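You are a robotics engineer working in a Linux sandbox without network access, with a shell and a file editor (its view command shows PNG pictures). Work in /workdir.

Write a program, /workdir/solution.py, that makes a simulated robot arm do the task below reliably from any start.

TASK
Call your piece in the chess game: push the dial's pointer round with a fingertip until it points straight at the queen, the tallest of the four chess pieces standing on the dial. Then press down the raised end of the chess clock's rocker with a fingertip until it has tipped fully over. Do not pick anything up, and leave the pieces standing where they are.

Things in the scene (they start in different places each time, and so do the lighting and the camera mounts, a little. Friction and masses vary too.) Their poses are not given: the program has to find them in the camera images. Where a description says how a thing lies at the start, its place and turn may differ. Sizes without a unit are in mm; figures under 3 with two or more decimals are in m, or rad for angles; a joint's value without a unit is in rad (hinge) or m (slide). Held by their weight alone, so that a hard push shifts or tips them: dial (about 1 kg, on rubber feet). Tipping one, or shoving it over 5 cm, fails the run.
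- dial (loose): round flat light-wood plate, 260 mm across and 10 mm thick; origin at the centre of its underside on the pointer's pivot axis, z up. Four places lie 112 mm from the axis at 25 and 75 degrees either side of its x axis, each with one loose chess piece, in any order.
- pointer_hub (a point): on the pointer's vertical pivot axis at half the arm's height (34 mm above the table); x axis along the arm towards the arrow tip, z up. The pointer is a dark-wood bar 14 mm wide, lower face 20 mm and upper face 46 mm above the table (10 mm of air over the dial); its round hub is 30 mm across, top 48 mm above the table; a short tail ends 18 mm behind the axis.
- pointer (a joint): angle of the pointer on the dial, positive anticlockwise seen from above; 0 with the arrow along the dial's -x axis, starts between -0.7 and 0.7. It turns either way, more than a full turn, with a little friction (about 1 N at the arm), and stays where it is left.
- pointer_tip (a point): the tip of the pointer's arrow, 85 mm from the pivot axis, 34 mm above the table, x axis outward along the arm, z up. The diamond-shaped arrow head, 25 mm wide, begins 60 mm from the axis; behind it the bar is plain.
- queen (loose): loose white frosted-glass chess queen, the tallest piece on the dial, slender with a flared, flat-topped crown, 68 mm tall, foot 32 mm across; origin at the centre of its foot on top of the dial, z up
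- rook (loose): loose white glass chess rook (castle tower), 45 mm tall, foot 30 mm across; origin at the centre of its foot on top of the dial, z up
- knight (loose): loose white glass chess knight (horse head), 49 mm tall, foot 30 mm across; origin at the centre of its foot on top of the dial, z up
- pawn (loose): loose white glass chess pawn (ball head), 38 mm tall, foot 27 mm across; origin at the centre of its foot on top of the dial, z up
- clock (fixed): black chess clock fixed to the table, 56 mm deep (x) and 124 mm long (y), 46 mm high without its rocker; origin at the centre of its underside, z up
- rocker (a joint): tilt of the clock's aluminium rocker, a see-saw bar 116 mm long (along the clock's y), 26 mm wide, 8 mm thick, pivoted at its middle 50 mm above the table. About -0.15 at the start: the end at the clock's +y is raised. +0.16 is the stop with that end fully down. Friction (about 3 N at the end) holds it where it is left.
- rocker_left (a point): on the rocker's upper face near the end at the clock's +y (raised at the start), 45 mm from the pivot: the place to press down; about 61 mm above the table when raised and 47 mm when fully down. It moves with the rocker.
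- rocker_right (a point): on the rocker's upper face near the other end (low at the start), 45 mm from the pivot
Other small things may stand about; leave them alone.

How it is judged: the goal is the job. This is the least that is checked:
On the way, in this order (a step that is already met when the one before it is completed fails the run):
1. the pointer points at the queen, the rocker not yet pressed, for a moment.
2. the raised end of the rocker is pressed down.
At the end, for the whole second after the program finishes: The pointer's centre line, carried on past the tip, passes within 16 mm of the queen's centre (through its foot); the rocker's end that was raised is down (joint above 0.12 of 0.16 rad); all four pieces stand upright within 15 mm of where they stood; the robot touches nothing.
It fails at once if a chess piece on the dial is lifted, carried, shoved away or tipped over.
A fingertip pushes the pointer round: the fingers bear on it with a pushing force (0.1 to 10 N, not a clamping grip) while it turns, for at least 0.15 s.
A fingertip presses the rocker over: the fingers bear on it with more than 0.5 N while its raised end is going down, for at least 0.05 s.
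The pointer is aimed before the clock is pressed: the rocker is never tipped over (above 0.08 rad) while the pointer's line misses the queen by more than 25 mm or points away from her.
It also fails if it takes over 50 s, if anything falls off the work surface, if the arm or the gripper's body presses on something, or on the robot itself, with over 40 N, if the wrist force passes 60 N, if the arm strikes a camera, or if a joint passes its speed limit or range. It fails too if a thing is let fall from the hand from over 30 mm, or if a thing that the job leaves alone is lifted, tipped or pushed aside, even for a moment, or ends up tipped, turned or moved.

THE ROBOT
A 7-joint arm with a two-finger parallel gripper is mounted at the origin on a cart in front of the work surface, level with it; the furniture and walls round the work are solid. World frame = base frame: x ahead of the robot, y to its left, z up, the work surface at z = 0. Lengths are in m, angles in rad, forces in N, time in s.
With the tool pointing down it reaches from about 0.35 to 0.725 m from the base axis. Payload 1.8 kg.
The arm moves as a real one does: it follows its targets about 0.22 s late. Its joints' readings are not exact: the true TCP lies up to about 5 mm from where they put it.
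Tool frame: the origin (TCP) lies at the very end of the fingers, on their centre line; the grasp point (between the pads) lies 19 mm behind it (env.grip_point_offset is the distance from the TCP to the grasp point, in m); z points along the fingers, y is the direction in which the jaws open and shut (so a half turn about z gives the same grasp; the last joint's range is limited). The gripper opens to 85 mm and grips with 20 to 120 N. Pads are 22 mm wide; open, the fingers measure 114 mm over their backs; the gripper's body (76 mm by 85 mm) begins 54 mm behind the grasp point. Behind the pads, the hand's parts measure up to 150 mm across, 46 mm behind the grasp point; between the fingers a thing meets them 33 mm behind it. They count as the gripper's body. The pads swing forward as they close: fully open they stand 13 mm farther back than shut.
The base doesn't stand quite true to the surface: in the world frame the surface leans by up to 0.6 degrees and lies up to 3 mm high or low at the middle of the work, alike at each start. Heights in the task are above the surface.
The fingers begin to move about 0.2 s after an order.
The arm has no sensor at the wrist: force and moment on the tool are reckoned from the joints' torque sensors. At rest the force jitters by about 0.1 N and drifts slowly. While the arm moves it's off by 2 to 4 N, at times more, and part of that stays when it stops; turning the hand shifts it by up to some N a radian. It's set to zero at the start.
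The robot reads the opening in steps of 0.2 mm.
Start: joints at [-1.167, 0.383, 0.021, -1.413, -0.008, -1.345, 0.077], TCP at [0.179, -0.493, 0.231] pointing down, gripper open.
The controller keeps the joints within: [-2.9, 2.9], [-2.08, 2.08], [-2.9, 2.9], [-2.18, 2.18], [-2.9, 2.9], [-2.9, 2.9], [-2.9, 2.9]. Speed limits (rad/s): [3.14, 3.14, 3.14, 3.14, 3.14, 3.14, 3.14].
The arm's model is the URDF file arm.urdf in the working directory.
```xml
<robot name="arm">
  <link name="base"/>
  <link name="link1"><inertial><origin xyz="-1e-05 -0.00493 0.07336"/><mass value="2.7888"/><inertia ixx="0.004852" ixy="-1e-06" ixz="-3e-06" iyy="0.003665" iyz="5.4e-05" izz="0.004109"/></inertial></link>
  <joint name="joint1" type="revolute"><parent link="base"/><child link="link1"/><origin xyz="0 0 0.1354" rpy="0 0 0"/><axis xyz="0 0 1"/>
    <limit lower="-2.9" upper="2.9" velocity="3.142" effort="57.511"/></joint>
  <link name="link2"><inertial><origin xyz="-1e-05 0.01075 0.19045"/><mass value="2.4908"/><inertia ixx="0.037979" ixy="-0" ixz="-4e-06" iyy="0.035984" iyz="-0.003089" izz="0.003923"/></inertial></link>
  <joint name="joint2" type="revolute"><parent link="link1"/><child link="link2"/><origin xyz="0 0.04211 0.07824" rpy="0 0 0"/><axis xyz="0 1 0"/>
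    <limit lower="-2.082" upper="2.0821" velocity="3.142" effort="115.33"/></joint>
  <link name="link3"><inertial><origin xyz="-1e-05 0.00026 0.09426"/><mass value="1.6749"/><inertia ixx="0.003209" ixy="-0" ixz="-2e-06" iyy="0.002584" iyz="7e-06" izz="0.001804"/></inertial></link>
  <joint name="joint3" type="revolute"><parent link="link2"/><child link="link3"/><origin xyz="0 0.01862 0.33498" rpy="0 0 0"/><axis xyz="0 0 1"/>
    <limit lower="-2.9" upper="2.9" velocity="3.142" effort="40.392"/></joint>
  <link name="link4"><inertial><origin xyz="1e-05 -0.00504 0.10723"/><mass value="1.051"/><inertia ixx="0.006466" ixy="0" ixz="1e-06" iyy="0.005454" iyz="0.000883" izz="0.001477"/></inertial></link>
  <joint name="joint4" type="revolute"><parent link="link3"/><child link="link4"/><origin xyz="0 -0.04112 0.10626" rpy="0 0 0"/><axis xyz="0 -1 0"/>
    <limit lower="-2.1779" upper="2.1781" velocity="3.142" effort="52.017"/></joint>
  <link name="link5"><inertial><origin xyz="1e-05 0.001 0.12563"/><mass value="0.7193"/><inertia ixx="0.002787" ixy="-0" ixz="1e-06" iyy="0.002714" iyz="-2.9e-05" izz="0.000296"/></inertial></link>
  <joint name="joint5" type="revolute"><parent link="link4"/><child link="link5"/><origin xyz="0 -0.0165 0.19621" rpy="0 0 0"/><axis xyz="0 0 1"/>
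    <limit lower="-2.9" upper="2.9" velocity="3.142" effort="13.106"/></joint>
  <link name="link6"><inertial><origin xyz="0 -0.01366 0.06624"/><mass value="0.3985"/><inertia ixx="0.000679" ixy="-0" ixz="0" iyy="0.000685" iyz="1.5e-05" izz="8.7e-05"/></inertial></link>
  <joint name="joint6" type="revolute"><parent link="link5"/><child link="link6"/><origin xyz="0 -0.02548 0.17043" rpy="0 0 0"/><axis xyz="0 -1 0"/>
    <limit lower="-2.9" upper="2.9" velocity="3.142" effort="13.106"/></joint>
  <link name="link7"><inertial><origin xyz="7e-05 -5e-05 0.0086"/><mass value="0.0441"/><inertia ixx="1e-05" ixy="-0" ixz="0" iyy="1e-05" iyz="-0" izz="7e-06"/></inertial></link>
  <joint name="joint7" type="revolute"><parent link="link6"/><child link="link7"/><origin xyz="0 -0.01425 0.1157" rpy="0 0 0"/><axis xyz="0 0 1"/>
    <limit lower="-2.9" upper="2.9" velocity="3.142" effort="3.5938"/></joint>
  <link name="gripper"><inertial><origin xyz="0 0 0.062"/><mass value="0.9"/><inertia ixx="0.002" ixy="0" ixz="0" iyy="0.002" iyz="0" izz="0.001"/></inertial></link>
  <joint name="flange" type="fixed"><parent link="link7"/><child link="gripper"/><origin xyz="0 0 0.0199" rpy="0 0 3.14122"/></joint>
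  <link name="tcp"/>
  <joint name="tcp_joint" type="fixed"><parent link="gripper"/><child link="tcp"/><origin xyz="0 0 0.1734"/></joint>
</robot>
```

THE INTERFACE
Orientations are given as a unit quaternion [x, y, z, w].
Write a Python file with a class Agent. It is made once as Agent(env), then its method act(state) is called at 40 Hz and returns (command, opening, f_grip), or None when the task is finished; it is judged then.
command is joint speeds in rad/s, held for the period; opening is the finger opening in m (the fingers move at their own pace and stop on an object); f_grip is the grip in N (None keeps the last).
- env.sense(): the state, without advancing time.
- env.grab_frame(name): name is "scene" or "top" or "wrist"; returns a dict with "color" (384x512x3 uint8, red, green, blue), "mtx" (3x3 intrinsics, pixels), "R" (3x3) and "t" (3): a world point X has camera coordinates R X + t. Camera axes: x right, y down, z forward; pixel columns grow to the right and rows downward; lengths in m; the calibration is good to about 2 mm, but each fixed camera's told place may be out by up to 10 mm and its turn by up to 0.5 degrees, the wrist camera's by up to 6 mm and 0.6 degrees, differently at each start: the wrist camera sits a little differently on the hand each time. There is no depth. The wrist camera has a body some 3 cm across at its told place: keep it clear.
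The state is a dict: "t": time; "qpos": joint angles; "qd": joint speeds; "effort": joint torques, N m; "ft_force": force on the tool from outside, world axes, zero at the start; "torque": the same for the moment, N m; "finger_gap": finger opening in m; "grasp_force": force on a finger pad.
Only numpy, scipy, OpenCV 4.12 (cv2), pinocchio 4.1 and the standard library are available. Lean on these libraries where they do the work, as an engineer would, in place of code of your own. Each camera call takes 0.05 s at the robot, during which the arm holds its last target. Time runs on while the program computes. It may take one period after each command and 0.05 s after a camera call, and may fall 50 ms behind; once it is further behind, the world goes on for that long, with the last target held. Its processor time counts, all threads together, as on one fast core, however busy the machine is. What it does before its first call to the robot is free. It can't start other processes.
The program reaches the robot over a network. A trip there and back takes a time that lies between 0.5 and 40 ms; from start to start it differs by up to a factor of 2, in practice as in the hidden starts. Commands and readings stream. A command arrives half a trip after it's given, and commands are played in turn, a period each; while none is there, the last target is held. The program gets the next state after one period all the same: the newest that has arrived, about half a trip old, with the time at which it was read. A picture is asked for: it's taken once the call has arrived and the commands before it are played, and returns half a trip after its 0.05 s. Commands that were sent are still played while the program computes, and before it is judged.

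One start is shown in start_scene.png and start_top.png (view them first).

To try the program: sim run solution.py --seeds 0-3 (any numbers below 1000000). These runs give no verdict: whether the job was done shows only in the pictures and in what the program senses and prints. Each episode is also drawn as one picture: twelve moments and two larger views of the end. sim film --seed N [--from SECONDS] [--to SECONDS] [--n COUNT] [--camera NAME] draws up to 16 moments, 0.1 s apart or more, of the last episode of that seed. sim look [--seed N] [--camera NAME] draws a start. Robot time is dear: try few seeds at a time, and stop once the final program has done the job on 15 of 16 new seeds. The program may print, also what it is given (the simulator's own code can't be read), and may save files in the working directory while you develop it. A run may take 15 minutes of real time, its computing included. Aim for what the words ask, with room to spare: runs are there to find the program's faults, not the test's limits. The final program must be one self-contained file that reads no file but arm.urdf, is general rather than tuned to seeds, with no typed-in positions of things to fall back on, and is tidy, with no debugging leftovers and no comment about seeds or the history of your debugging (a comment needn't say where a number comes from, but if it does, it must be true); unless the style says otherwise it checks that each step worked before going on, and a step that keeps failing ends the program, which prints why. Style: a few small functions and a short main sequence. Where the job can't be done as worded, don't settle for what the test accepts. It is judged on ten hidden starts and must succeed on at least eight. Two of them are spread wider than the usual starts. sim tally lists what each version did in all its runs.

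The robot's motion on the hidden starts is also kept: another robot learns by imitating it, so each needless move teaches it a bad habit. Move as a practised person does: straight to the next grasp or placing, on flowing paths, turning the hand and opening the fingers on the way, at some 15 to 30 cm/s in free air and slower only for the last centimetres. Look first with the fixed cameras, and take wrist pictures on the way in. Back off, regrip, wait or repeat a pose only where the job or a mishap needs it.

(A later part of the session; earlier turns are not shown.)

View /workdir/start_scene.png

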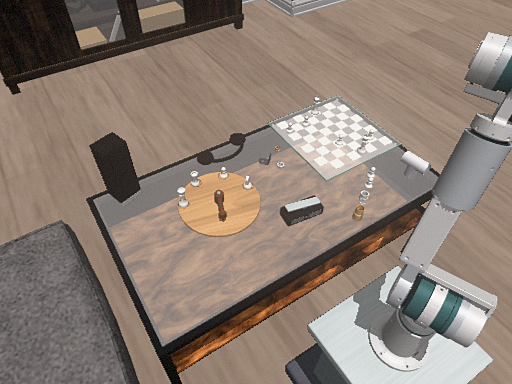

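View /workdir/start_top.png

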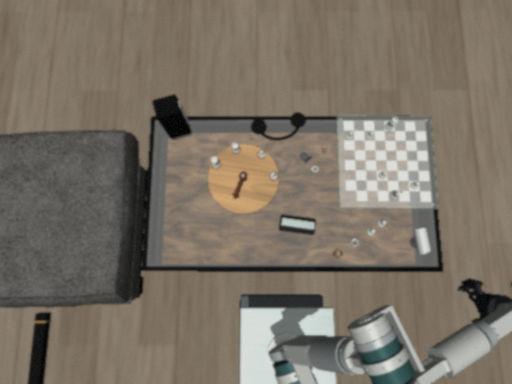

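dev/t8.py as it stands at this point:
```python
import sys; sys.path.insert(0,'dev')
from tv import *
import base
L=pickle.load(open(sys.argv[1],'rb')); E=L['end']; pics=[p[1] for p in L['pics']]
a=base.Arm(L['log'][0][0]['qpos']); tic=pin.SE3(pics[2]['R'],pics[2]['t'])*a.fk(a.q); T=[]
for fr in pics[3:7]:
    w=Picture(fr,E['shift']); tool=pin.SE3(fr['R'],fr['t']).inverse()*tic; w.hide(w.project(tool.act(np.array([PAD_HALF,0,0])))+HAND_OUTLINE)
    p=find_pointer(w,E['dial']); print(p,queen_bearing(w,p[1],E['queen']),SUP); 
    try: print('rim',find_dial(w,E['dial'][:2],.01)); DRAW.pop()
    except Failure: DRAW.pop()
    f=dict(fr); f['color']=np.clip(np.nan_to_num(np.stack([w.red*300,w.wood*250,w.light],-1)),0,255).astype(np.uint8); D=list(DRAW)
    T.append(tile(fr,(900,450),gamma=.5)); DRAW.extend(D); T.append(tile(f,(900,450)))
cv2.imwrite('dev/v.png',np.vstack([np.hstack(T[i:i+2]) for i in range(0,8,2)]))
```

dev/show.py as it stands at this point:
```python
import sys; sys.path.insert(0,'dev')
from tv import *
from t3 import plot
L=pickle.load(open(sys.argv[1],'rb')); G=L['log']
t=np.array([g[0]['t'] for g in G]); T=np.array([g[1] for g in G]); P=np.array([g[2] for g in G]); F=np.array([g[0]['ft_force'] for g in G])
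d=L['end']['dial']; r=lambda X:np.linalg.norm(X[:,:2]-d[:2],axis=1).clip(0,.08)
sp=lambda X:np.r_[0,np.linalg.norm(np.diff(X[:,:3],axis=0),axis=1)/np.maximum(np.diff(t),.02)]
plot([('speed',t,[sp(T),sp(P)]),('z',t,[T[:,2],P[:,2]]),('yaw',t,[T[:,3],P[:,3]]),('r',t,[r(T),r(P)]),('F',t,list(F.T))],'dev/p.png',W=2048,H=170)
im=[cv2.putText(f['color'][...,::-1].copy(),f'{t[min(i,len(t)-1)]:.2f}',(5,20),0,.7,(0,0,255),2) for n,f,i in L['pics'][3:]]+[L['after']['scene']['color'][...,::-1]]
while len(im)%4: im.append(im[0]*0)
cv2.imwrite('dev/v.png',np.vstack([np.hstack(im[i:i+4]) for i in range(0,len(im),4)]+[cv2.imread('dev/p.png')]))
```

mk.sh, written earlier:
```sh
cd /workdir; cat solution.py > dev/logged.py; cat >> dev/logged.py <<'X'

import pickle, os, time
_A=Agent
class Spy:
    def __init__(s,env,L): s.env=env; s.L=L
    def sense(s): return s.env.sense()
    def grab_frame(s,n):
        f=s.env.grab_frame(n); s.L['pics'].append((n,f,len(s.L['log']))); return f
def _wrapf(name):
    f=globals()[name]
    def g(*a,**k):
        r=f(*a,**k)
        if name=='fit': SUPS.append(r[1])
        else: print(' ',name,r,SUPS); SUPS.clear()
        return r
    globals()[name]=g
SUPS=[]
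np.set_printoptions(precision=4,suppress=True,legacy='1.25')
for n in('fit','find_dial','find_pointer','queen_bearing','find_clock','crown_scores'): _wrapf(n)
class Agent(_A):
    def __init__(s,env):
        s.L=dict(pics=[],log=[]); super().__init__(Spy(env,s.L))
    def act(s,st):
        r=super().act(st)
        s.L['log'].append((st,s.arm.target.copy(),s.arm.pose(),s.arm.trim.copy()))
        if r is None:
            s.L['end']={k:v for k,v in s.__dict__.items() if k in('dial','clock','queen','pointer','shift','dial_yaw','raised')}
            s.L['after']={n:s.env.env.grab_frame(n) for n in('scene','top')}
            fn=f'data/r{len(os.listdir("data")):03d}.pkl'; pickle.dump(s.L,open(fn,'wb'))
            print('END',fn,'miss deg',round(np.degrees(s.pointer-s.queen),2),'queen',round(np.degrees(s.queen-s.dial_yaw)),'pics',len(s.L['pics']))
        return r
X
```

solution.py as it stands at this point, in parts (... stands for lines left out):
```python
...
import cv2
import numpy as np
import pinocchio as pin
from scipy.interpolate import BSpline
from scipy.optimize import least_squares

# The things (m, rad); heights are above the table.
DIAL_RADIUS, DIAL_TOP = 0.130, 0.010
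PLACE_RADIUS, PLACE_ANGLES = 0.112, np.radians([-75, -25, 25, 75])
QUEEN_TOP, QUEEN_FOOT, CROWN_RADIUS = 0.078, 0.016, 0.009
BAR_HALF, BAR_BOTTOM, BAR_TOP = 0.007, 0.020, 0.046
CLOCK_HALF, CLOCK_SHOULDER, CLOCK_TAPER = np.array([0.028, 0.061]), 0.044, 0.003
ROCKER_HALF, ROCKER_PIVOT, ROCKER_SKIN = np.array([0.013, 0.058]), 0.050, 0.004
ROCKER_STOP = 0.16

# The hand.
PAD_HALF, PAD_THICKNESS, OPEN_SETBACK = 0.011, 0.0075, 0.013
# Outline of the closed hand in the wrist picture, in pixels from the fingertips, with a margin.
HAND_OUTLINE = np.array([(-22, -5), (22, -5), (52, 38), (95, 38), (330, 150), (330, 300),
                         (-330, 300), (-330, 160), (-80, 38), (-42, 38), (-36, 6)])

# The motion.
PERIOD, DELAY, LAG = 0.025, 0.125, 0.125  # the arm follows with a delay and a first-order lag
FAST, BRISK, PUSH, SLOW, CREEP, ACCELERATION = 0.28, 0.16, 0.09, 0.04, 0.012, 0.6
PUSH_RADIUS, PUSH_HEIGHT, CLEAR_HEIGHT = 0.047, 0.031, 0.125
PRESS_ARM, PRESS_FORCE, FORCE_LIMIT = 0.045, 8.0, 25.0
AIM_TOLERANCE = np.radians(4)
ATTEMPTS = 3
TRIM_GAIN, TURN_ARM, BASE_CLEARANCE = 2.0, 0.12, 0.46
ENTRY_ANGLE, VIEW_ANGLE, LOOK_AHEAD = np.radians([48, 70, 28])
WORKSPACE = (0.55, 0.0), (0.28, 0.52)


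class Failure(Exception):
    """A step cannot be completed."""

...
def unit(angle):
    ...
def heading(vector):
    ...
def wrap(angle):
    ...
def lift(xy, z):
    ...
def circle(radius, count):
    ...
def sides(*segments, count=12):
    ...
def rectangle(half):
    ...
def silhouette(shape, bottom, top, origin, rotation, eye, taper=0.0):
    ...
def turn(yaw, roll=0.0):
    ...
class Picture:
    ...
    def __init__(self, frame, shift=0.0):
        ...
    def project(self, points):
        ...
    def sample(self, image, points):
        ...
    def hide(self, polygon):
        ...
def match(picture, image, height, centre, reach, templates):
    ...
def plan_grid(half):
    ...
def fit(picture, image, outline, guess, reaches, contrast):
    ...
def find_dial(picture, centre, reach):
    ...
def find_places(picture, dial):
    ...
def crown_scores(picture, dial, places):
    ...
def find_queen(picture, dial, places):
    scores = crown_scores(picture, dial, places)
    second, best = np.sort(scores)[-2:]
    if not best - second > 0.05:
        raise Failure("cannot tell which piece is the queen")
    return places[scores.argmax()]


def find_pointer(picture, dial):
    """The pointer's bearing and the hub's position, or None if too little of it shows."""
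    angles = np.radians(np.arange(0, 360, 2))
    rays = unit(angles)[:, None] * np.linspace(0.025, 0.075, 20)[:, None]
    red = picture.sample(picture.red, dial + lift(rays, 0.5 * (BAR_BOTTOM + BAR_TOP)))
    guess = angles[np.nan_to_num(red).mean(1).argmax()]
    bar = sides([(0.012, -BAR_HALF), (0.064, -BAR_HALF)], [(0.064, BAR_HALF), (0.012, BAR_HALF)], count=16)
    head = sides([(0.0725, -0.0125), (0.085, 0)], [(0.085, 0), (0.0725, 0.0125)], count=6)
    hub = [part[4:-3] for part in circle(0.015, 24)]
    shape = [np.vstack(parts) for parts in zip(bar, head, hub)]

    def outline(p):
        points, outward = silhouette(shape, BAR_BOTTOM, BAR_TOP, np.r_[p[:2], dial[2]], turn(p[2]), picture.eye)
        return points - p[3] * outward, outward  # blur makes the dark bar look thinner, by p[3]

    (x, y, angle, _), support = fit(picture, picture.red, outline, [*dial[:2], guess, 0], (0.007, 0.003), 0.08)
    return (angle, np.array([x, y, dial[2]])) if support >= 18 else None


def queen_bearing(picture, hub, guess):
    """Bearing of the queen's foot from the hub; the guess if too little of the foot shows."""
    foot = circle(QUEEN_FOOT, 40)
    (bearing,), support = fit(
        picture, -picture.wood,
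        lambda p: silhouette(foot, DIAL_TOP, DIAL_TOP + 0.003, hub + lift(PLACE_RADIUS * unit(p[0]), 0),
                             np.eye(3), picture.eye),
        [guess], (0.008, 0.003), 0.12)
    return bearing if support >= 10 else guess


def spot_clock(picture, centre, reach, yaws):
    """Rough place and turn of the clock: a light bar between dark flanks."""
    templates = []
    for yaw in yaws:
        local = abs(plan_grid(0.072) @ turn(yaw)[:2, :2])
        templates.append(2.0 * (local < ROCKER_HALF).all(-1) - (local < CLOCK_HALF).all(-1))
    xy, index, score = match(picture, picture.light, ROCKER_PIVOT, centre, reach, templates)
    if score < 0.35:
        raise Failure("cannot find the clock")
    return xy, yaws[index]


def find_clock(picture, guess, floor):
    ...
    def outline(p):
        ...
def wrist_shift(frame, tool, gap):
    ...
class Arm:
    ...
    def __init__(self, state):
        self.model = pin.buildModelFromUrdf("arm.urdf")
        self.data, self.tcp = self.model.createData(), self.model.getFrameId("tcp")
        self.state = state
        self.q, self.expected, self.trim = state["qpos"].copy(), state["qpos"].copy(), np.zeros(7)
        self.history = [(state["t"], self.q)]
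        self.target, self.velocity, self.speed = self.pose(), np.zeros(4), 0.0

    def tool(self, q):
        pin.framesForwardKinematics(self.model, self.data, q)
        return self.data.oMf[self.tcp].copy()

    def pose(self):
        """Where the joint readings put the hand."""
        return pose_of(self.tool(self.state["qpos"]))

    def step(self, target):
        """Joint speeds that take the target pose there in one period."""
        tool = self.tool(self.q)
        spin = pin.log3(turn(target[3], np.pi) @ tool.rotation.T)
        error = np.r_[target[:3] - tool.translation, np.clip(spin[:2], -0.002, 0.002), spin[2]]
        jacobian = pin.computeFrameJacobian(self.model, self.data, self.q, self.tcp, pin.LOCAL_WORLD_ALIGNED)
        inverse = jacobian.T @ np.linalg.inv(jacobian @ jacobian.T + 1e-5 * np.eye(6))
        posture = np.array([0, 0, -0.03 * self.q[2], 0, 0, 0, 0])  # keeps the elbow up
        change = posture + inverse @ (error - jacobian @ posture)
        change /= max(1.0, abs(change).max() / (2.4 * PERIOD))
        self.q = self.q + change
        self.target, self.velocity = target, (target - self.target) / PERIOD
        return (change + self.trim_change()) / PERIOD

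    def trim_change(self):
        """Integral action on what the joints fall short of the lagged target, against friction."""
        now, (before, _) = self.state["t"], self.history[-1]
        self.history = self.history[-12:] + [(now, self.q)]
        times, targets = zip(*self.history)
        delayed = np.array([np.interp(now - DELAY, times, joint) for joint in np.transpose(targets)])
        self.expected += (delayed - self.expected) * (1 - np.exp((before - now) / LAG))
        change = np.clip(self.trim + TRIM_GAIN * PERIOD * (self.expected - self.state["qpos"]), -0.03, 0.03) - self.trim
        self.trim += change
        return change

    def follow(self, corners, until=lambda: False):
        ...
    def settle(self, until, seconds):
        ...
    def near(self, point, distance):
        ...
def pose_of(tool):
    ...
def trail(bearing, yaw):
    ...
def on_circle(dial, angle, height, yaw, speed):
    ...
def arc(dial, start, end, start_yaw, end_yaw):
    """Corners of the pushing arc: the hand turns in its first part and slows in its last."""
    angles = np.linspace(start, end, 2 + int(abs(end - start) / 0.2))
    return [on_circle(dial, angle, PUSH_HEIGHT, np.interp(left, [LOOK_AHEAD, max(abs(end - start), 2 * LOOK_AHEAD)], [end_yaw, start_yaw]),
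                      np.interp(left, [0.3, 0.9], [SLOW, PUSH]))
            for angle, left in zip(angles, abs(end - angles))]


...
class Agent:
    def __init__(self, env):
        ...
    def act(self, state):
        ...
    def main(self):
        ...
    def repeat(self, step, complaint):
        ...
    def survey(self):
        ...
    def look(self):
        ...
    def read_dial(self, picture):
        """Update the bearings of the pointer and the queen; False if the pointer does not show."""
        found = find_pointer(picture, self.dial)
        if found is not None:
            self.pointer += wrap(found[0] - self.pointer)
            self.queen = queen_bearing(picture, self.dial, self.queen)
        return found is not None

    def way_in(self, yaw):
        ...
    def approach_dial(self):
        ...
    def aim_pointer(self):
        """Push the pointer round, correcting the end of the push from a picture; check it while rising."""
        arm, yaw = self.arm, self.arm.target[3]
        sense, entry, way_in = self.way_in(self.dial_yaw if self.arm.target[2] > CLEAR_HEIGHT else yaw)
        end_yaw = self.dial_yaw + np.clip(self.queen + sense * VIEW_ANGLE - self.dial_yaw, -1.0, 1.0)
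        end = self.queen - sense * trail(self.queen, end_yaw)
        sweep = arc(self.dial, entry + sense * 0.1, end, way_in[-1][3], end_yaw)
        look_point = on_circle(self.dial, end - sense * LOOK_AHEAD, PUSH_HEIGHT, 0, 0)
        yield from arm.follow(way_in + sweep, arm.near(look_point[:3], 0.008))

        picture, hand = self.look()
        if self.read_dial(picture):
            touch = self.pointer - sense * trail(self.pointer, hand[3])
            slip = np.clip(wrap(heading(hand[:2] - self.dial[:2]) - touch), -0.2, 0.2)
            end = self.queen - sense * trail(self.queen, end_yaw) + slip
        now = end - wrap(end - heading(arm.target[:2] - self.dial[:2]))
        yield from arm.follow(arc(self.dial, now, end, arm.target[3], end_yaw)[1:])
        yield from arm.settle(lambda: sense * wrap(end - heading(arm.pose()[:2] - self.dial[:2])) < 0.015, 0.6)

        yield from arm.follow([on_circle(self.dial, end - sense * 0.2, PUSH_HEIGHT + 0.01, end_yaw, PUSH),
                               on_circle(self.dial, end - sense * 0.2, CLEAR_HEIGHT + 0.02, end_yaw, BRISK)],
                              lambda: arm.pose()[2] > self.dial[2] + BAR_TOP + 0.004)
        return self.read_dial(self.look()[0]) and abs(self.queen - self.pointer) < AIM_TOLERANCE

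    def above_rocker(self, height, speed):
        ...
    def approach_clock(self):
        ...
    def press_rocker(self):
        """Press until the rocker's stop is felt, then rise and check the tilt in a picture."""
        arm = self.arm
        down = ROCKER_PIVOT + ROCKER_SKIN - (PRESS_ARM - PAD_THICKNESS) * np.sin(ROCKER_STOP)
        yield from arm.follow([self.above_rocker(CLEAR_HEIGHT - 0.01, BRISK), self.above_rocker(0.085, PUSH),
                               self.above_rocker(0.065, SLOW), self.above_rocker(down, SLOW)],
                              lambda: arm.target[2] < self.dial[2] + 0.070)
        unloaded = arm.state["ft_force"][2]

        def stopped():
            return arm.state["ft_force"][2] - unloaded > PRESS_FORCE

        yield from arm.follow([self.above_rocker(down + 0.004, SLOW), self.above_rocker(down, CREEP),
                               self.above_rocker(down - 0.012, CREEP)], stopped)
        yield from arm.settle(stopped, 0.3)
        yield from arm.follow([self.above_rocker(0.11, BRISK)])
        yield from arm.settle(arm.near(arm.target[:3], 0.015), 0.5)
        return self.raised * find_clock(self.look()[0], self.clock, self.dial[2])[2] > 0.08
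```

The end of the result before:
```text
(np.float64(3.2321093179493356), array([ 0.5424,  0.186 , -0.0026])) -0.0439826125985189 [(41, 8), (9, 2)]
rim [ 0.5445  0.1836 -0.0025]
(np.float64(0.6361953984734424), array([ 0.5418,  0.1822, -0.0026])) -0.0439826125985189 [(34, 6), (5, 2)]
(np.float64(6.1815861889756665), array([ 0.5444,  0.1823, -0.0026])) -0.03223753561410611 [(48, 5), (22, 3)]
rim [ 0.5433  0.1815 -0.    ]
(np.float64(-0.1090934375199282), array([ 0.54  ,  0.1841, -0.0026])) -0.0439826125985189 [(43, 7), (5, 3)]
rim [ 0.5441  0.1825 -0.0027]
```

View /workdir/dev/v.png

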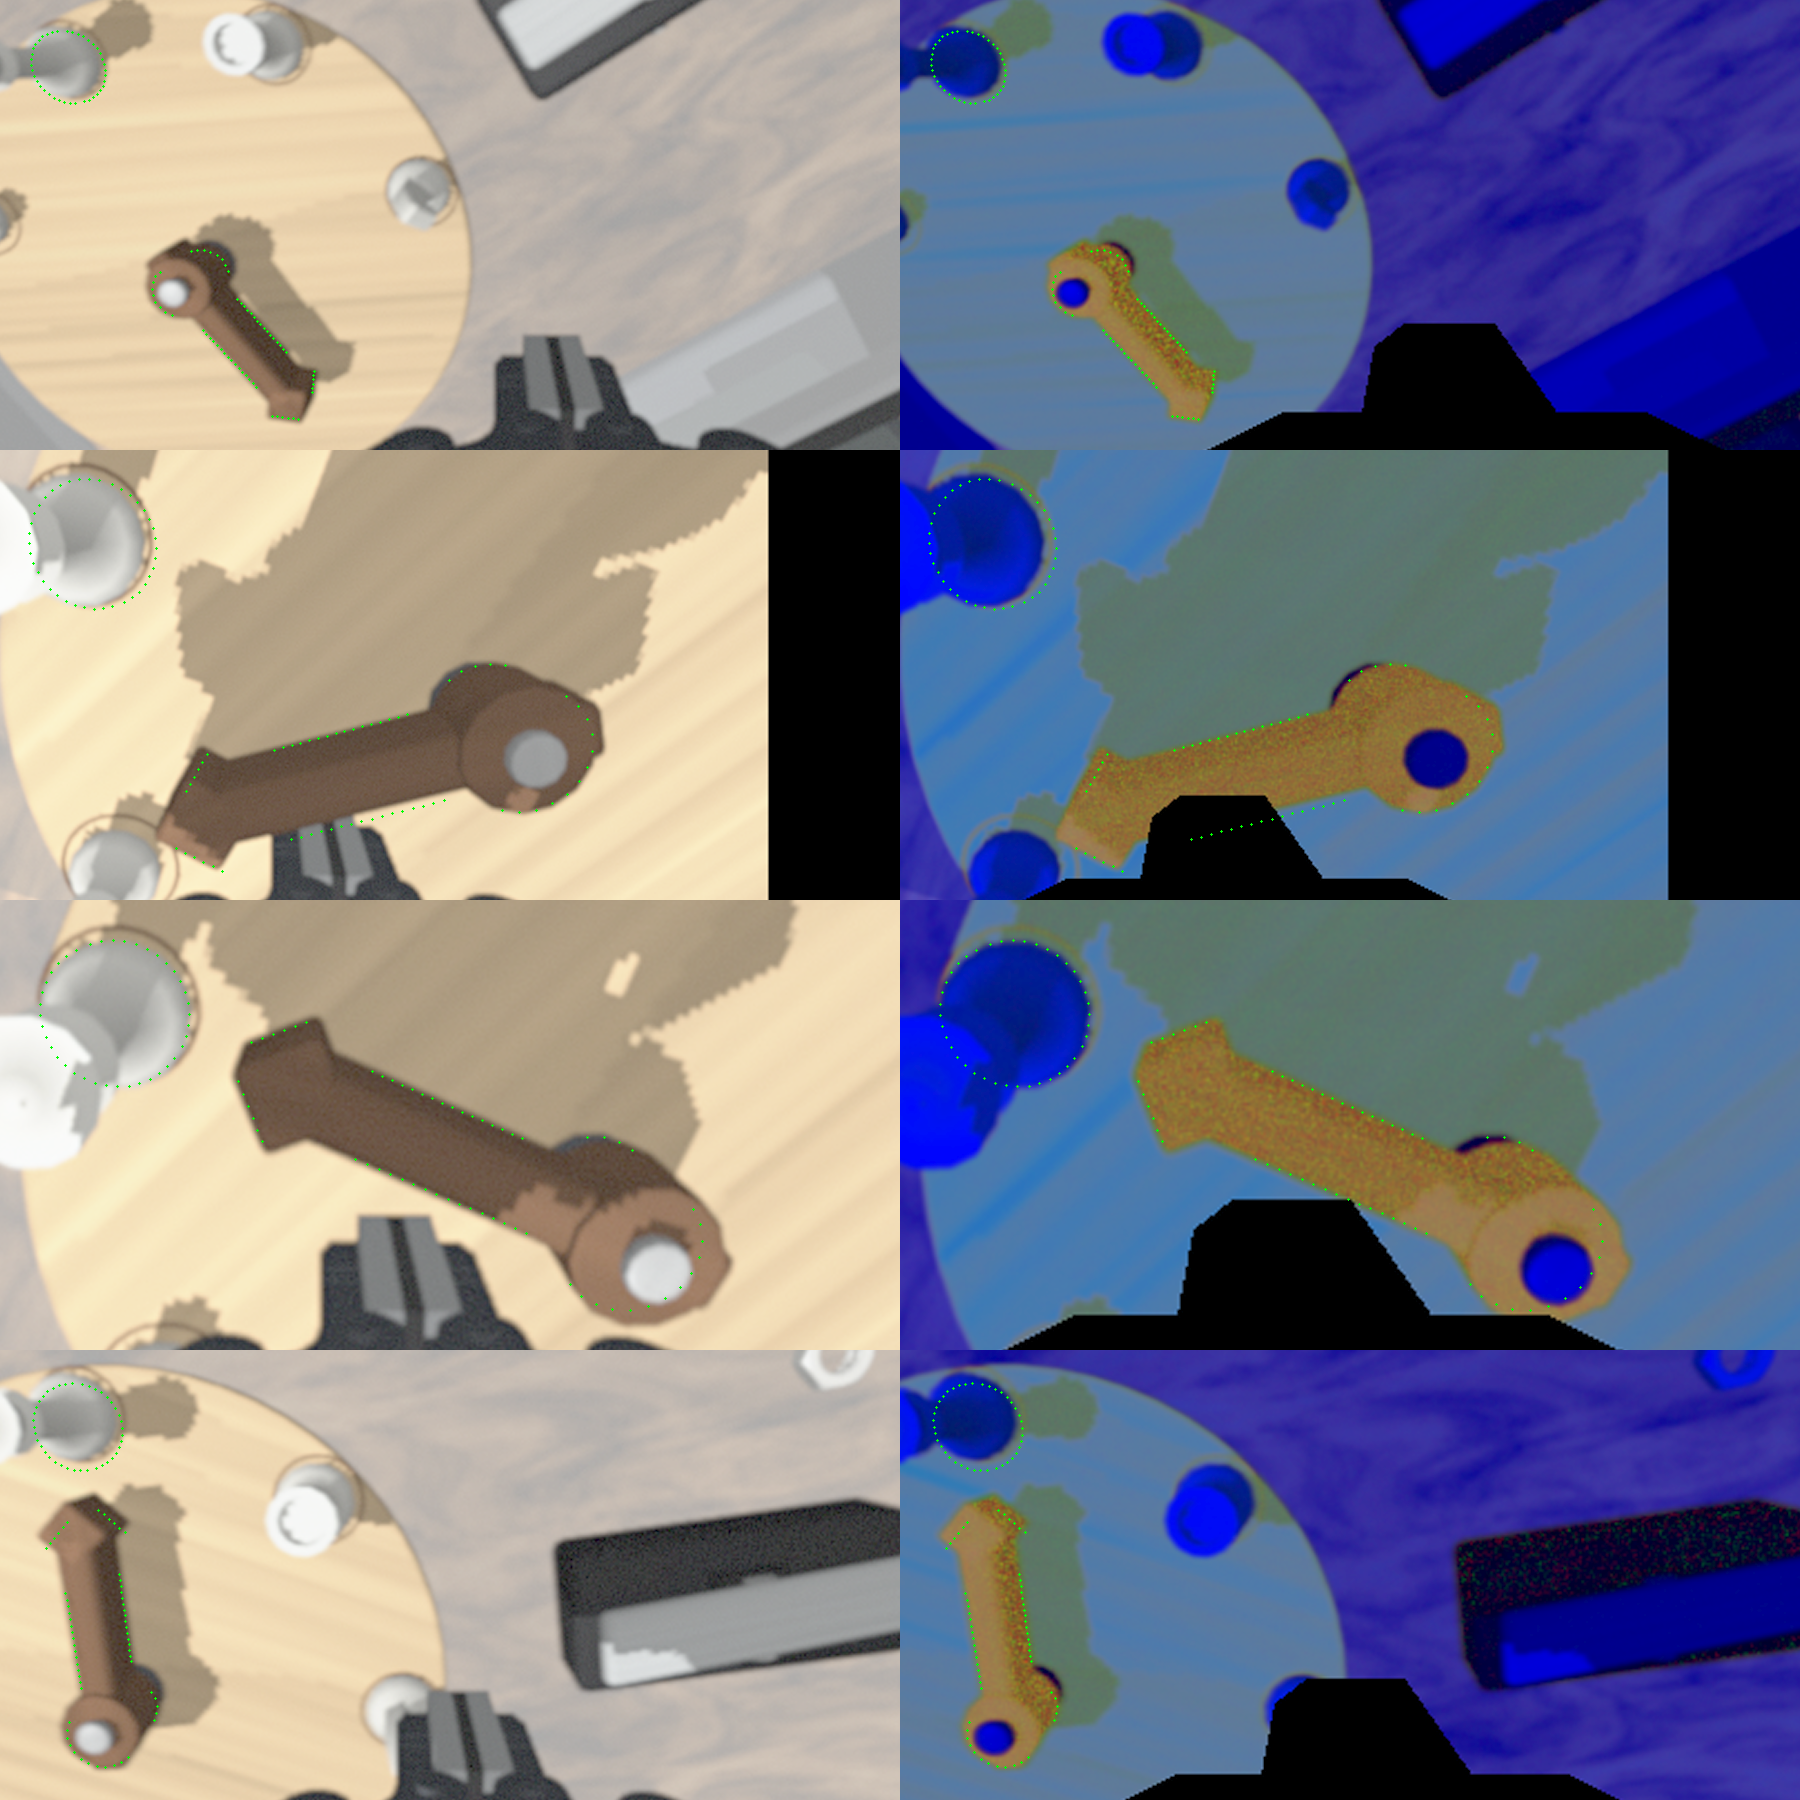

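```bash
cd /workdir; python - <<'E'
s=open('solution.py').read()
a=s.index('def find_pointer'); b=s.index('def queen_bearing')
s=s[:a]+'''def find_pointer(picture, dial):
    """The pointer's bearing and the foot of its axis, or None if too little of it shows."""
    angles = np.radians(np.arange(0, 360, 2))
    rays = unit(angles)[:, None] * np.linspace(0.025, 0.075, 20)[:, None]
    red = picture.sample(picture.red, dial + lift(rays, 0.5 * (BAR_BOTTOM + BAR_TOP)))
    guess = angles[np.nan_to_num(red).mean(1).argmax()]
    bar = sides([(0.014, -BAR_HALF), (0.062, -BAR_HALF)], [(0.062, BAR_HALF), (0.014, BAR_HALF)], count=12)
    head = sides([(0.0725, -0.0125), (0.085, 0)], [(0.085, 0), (0.0725, 0.0125)], count=8)
    hub = [part[np.r_[5:15, 22:32]] for part in circle(0.015, 36)]
    parts = [(bar, BAR_BOTTOM + BAR_BEVEL, BAR_TOP - BAR_BEVEL), (head, BAR_BOTTOM, BAR_TOP), (hub, BAR_BOTTOM, HUB_TOP)]

    def outline(p):
        return [np.vstack(x) for x in zip(*(silhouette(*part, p[:3], turn(p[3]), picture.eye) for part in parts))]

    pose, support = fit(picture, picture.red, outline, [*dial, guess], (0.007, 0.003), 0.08)
    return (pose[3], pose[:3]) if support >= 18 else None


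'''+s[b:]
s=s.replace("BAR_HALF, BAR_BOTTOM, BAR_TOP = 0.007, 0.020, 0.046","BAR_HALF, BAR_BOTTOM, BAR_TOP, BAR_BEVEL, HUB_TOP = 0.007, 0.020, 0.046, 0.003, 0.048")
s=s.replace("match(picture, picture.light, ROCKER_PIVOT","match(picture, np.log(picture.light), ROCKER_PIVOT")
open('solution.py','w').write(s)
E
python dev/t8.py data/r005.pkl
```

View /workdir/dev/v.png

```text
(np.float64(3.2025591950438685), array([ 0.5419,  0.1914, -0.0138])) -0.0439826125985189 [(49, 10), (5, 2)]
rim [ 0.5445  0.1836 -0.0025]
(np.float64(0.6227478382785878), array([ 0.5433,  0.1829, -0.0032])) -0.0439826125985189 [(39, 8), (6, 2)]
(np.float64(6.182216478808278), array([ 0.5425,  0.183 , -0.004 ])) -0.03826732623773874 [(38, 8), (11, 2)]
rim [ 0.5433  0.1815 -0.    ]
(np.float64(-0.08521055811162993), array([ 0.5415,  0.186 , -0.0095])) -0.031868100035693535 [(39, 9), (10, 2)]
rim [ 0.5441  0.1825 -0.0027]
```

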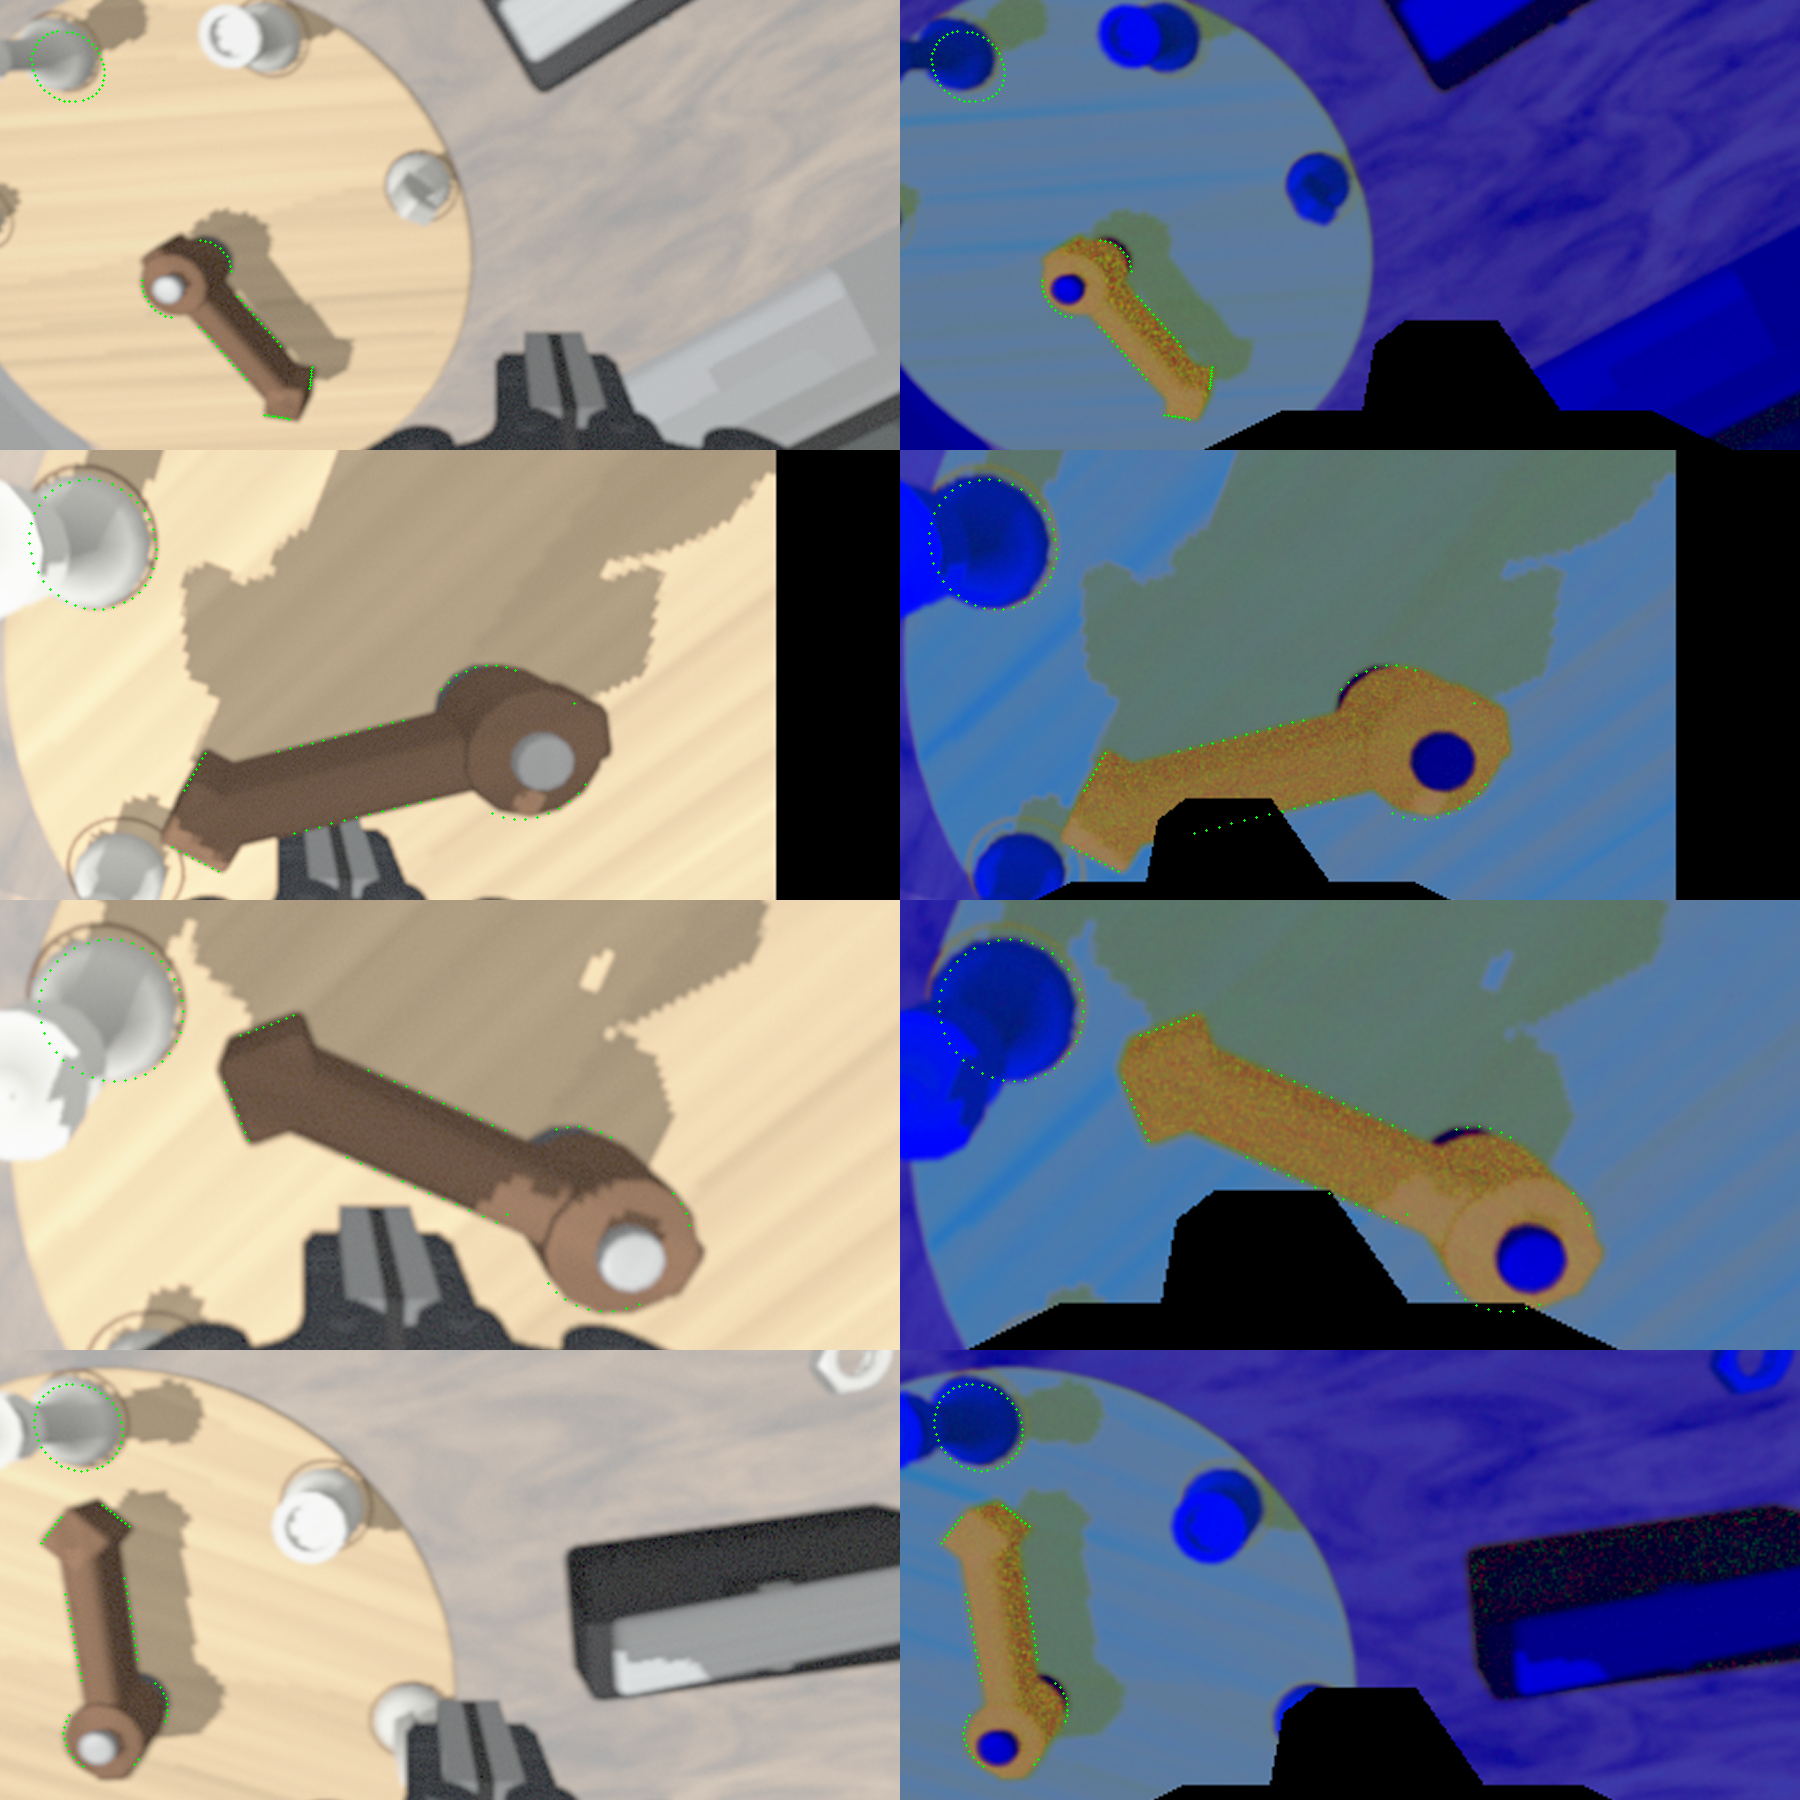

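```bash
cd /workdir; python - <<'E'
s=open('solution.py').read()
a=s.index('    def outline(p):\n        return [np.vstack(x)'); b=s.index('def spot_clock')
s=s[:a]+'''    def outline(p):
        origin = np.r_[p[:2], dial[2]]
        points, outward = map(np.vstack, zip(*(silhouette(*part, origin, turn(p[2]), picture.eye) for part in parts)))
        return points - p[3] * outward, outward  # blur makes the dark wood look thinner, by p[3]

    (x, y, angle, _), support = fit(picture, picture.red, outline, [*dial[:2], guess, 0], (0.007, 0.003), 0.08)
    return (angle, np.array([x, y, dial[2]])) if support >= 18 else None


def queen_bearing(picture, hub, guess):
    """Bearing of the queen's foot from the hub; the guess if too little of the foot shows."""
    foot = circle(QUEEN_FOOT, 40)
    xy, support = fit(
        picture, -picture.wood,
        lambda p: silhouette(foot, DIAL_TOP, DIAL_TOP + 0.003, lift(p, hub[2]), np.eye(3), picture.eye),
        hub[:2] + PLACE_RADIUS * unit(guess), (0.008, 0.003), 0.12)
    return guess + wrap(heading(xy - hub[:2]) - guess) if support >= 14 else guess


'''+s[b:]
s=s.replace("queen_bearing(picture, self.dial, self.queen)","queen_bearing(picture, found[1], self.queen)")

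# contact handling
s=s.replace("""        self.target, self.velocity, self.speed = self.pose(), np.zeros(4), 0.0
""","""        self.target, self.velocity, self.speed = self.pose(), np.zeros(4), 0.0
""")
s=s.replace('''        change = np.clip(self.trim + TRIM_GAIN * PERIOD * (self.expected - self.state["qpos"]), -0.03, 0.03) - self.trim
''','''        gain = TRIM_GAIN if min(self.target[2], self.pose()[2]) > FREE_HEIGHT else 0.0
        change = np.clip(self.trim + gain * PERIOD * (self.expected - self.state["qpos"]), -0.03, 0.03) - self.trim
''')
s=s.replace("TRIM_GAIN, TURN_ARM, BASE_CLEARANCE = 2.0, 0.12, 0.46","TRIM_GAIN, TURN_ARM, BASE_CLEARANCE, FREE_HEIGHT = 1.2, 0.12, 0.46, 0.06")
s=s.replace('''    def step(self, target):''','''    def coasting_point(self):
        """Where the hand will come to rest if told to stop now."""
        return self.tool(self.state["qpos"] + COAST * self.state["qd"]).translation

    def step(self, target):''')
s=s.replace("ATTEMPTS = 3\n","ATTEMPTS = 3\nCOAST = 0.17\n")
a=s.index('        yield from arm.follow(arc(self.dial, now'); b=s.index('        return self.read_dial(self.look()[0])')
s=s[:a]+'''        give = [on_circle(self.dial, end + sense * extra, PUSH_HEIGHT, end_yaw, GENTLE) for extra in (0.1, 0.2, 0.3)]
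        yield from arm.follow(arc(self.dial, now, end, arm.target[3], end_yaw)[1:] + give,
                              lambda: sense * wrap(end - heading(arm.coasting_point()[:2] - self.dial[:2])) < 0)
        arm.speed = 0.0
        yield from arm.follow([on_circle(self.dial, end - sense * 0.2, PUSH_HEIGHT + 0.01, end_yaw, PUSH),
                               on_circle(self.dial, end - sense * 0.2, CLEAR_HEIGHT + 0.02, end_yaw, BRISK)],
                              lambda: arm.pose()[2] > self.dial[2] + BAR_TOP + 0.004)
'''+s[b:]
s=s.replace("FAST, BRISK, PUSH, SLOW, CREEP, ACCELERATION = 0.28, 0.16, 0.09, 0.04, 0.012, 0.6","FAST, BRISK, PUSH, SLOW, GENTLE, CREEP, ACCELERATION = 0.28, 0.18, 0.09, 0.04, 0.02, 0.012, 0.6")
s=s.replace("np.interp(left, [0.3, 0.9], [SLOW, PUSH])","np.interp(left, [0, 0.8], [GENTLE, PUSH])")
s=s.replace("np.radians([48, 70, 28])","np.radians([48, 70, 38])")
s=s.replace("""self.above_rocker(down + 0.004, SLOW), self.above_rocker(down, CREEP),
                               self.above_rocker(down - 0.012, CREEP)]""","""self.above_rocker(down + 0.004, SLOW), self.above_rocker(down, GENTLE),
                               self.above_rocker(down - 0.015, GENTLE)]""")
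open('solution.py','w').write(s)
E
python dev/t8.py data/r005.pkl; sh dev/mk.sh; sim run dev/logged.py --seeds 2; python dev/show.py data/r006.pkl
```

View /workdir/dev/v.png

```text
(np.float64(3.200528935949616), array([ 0.5439,  0.1848, -0.0026])) -0.03139594149162241 [(59, 10), (31, 3)]
rim [ 0.5445  0.1836 -0.0025]
(np.float64(0.6219144516687849), array([ 0.5436,  0.1828, -0.0026])) -0.04852249570557512 [(38, 9), (23, 3)]
(np.float64(6.179276728415211), array([ 0.5432,  0.1827, -0.0026])) -0.035913007344714164 [(44, 8), (27, 3)]
rim [ 0.5433  0.1815 -0.    ]
(np.float64(-0.09348117336880779), array([ 0.5436,  0.1833, -0.0026])) -0.02912476552831946 [(57, 9), (34, 3)]
rim [ 0.5441  0.1825 -0.0027]
seed 2: ran (9.46 s)
  peaks (forces smoothed over 0.04 s; joint_speed as a share of its limit): {'wrist_N': 4.82, 'joint_speed': 0.67}
  printed:
      find_dial [ 0.5464  0.1871 -0.0119] [32, 75]
      crown_scores [ 0.0053 -0.0295  0.5216  0.0458] []
      find_pointer (3.1763307305555455, array([ 0.5466,  0.1856, -0.0119])) [59]
      find_dial [ 0.5445  0.1836 -0.0026] [60]
      find_pointer (3.2020040498437905, array([ 0.5439,  0.1849, -0.0026])) [59]
      queen_bearing -0.03128914372166264 [31]
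      find_pointer (0.750821284961287, array([ 0.5433,  0.1831, -0.0026])) [33]
      queen_bearing -0.049916329692762884 [24]
      find_pointer (-0.00659885184341453, array([ 0.5432,  0.1826, -0.0026])) [44]
      queen_bearing -0.03790934593566092 [27]
    Stopped: cannot find the clock
    END data/r006.pkl miss deg 1.79 queen 26 pics 7
seed 2 drawn, picture: /workdir/pics/film_7_2.png
1 run
```

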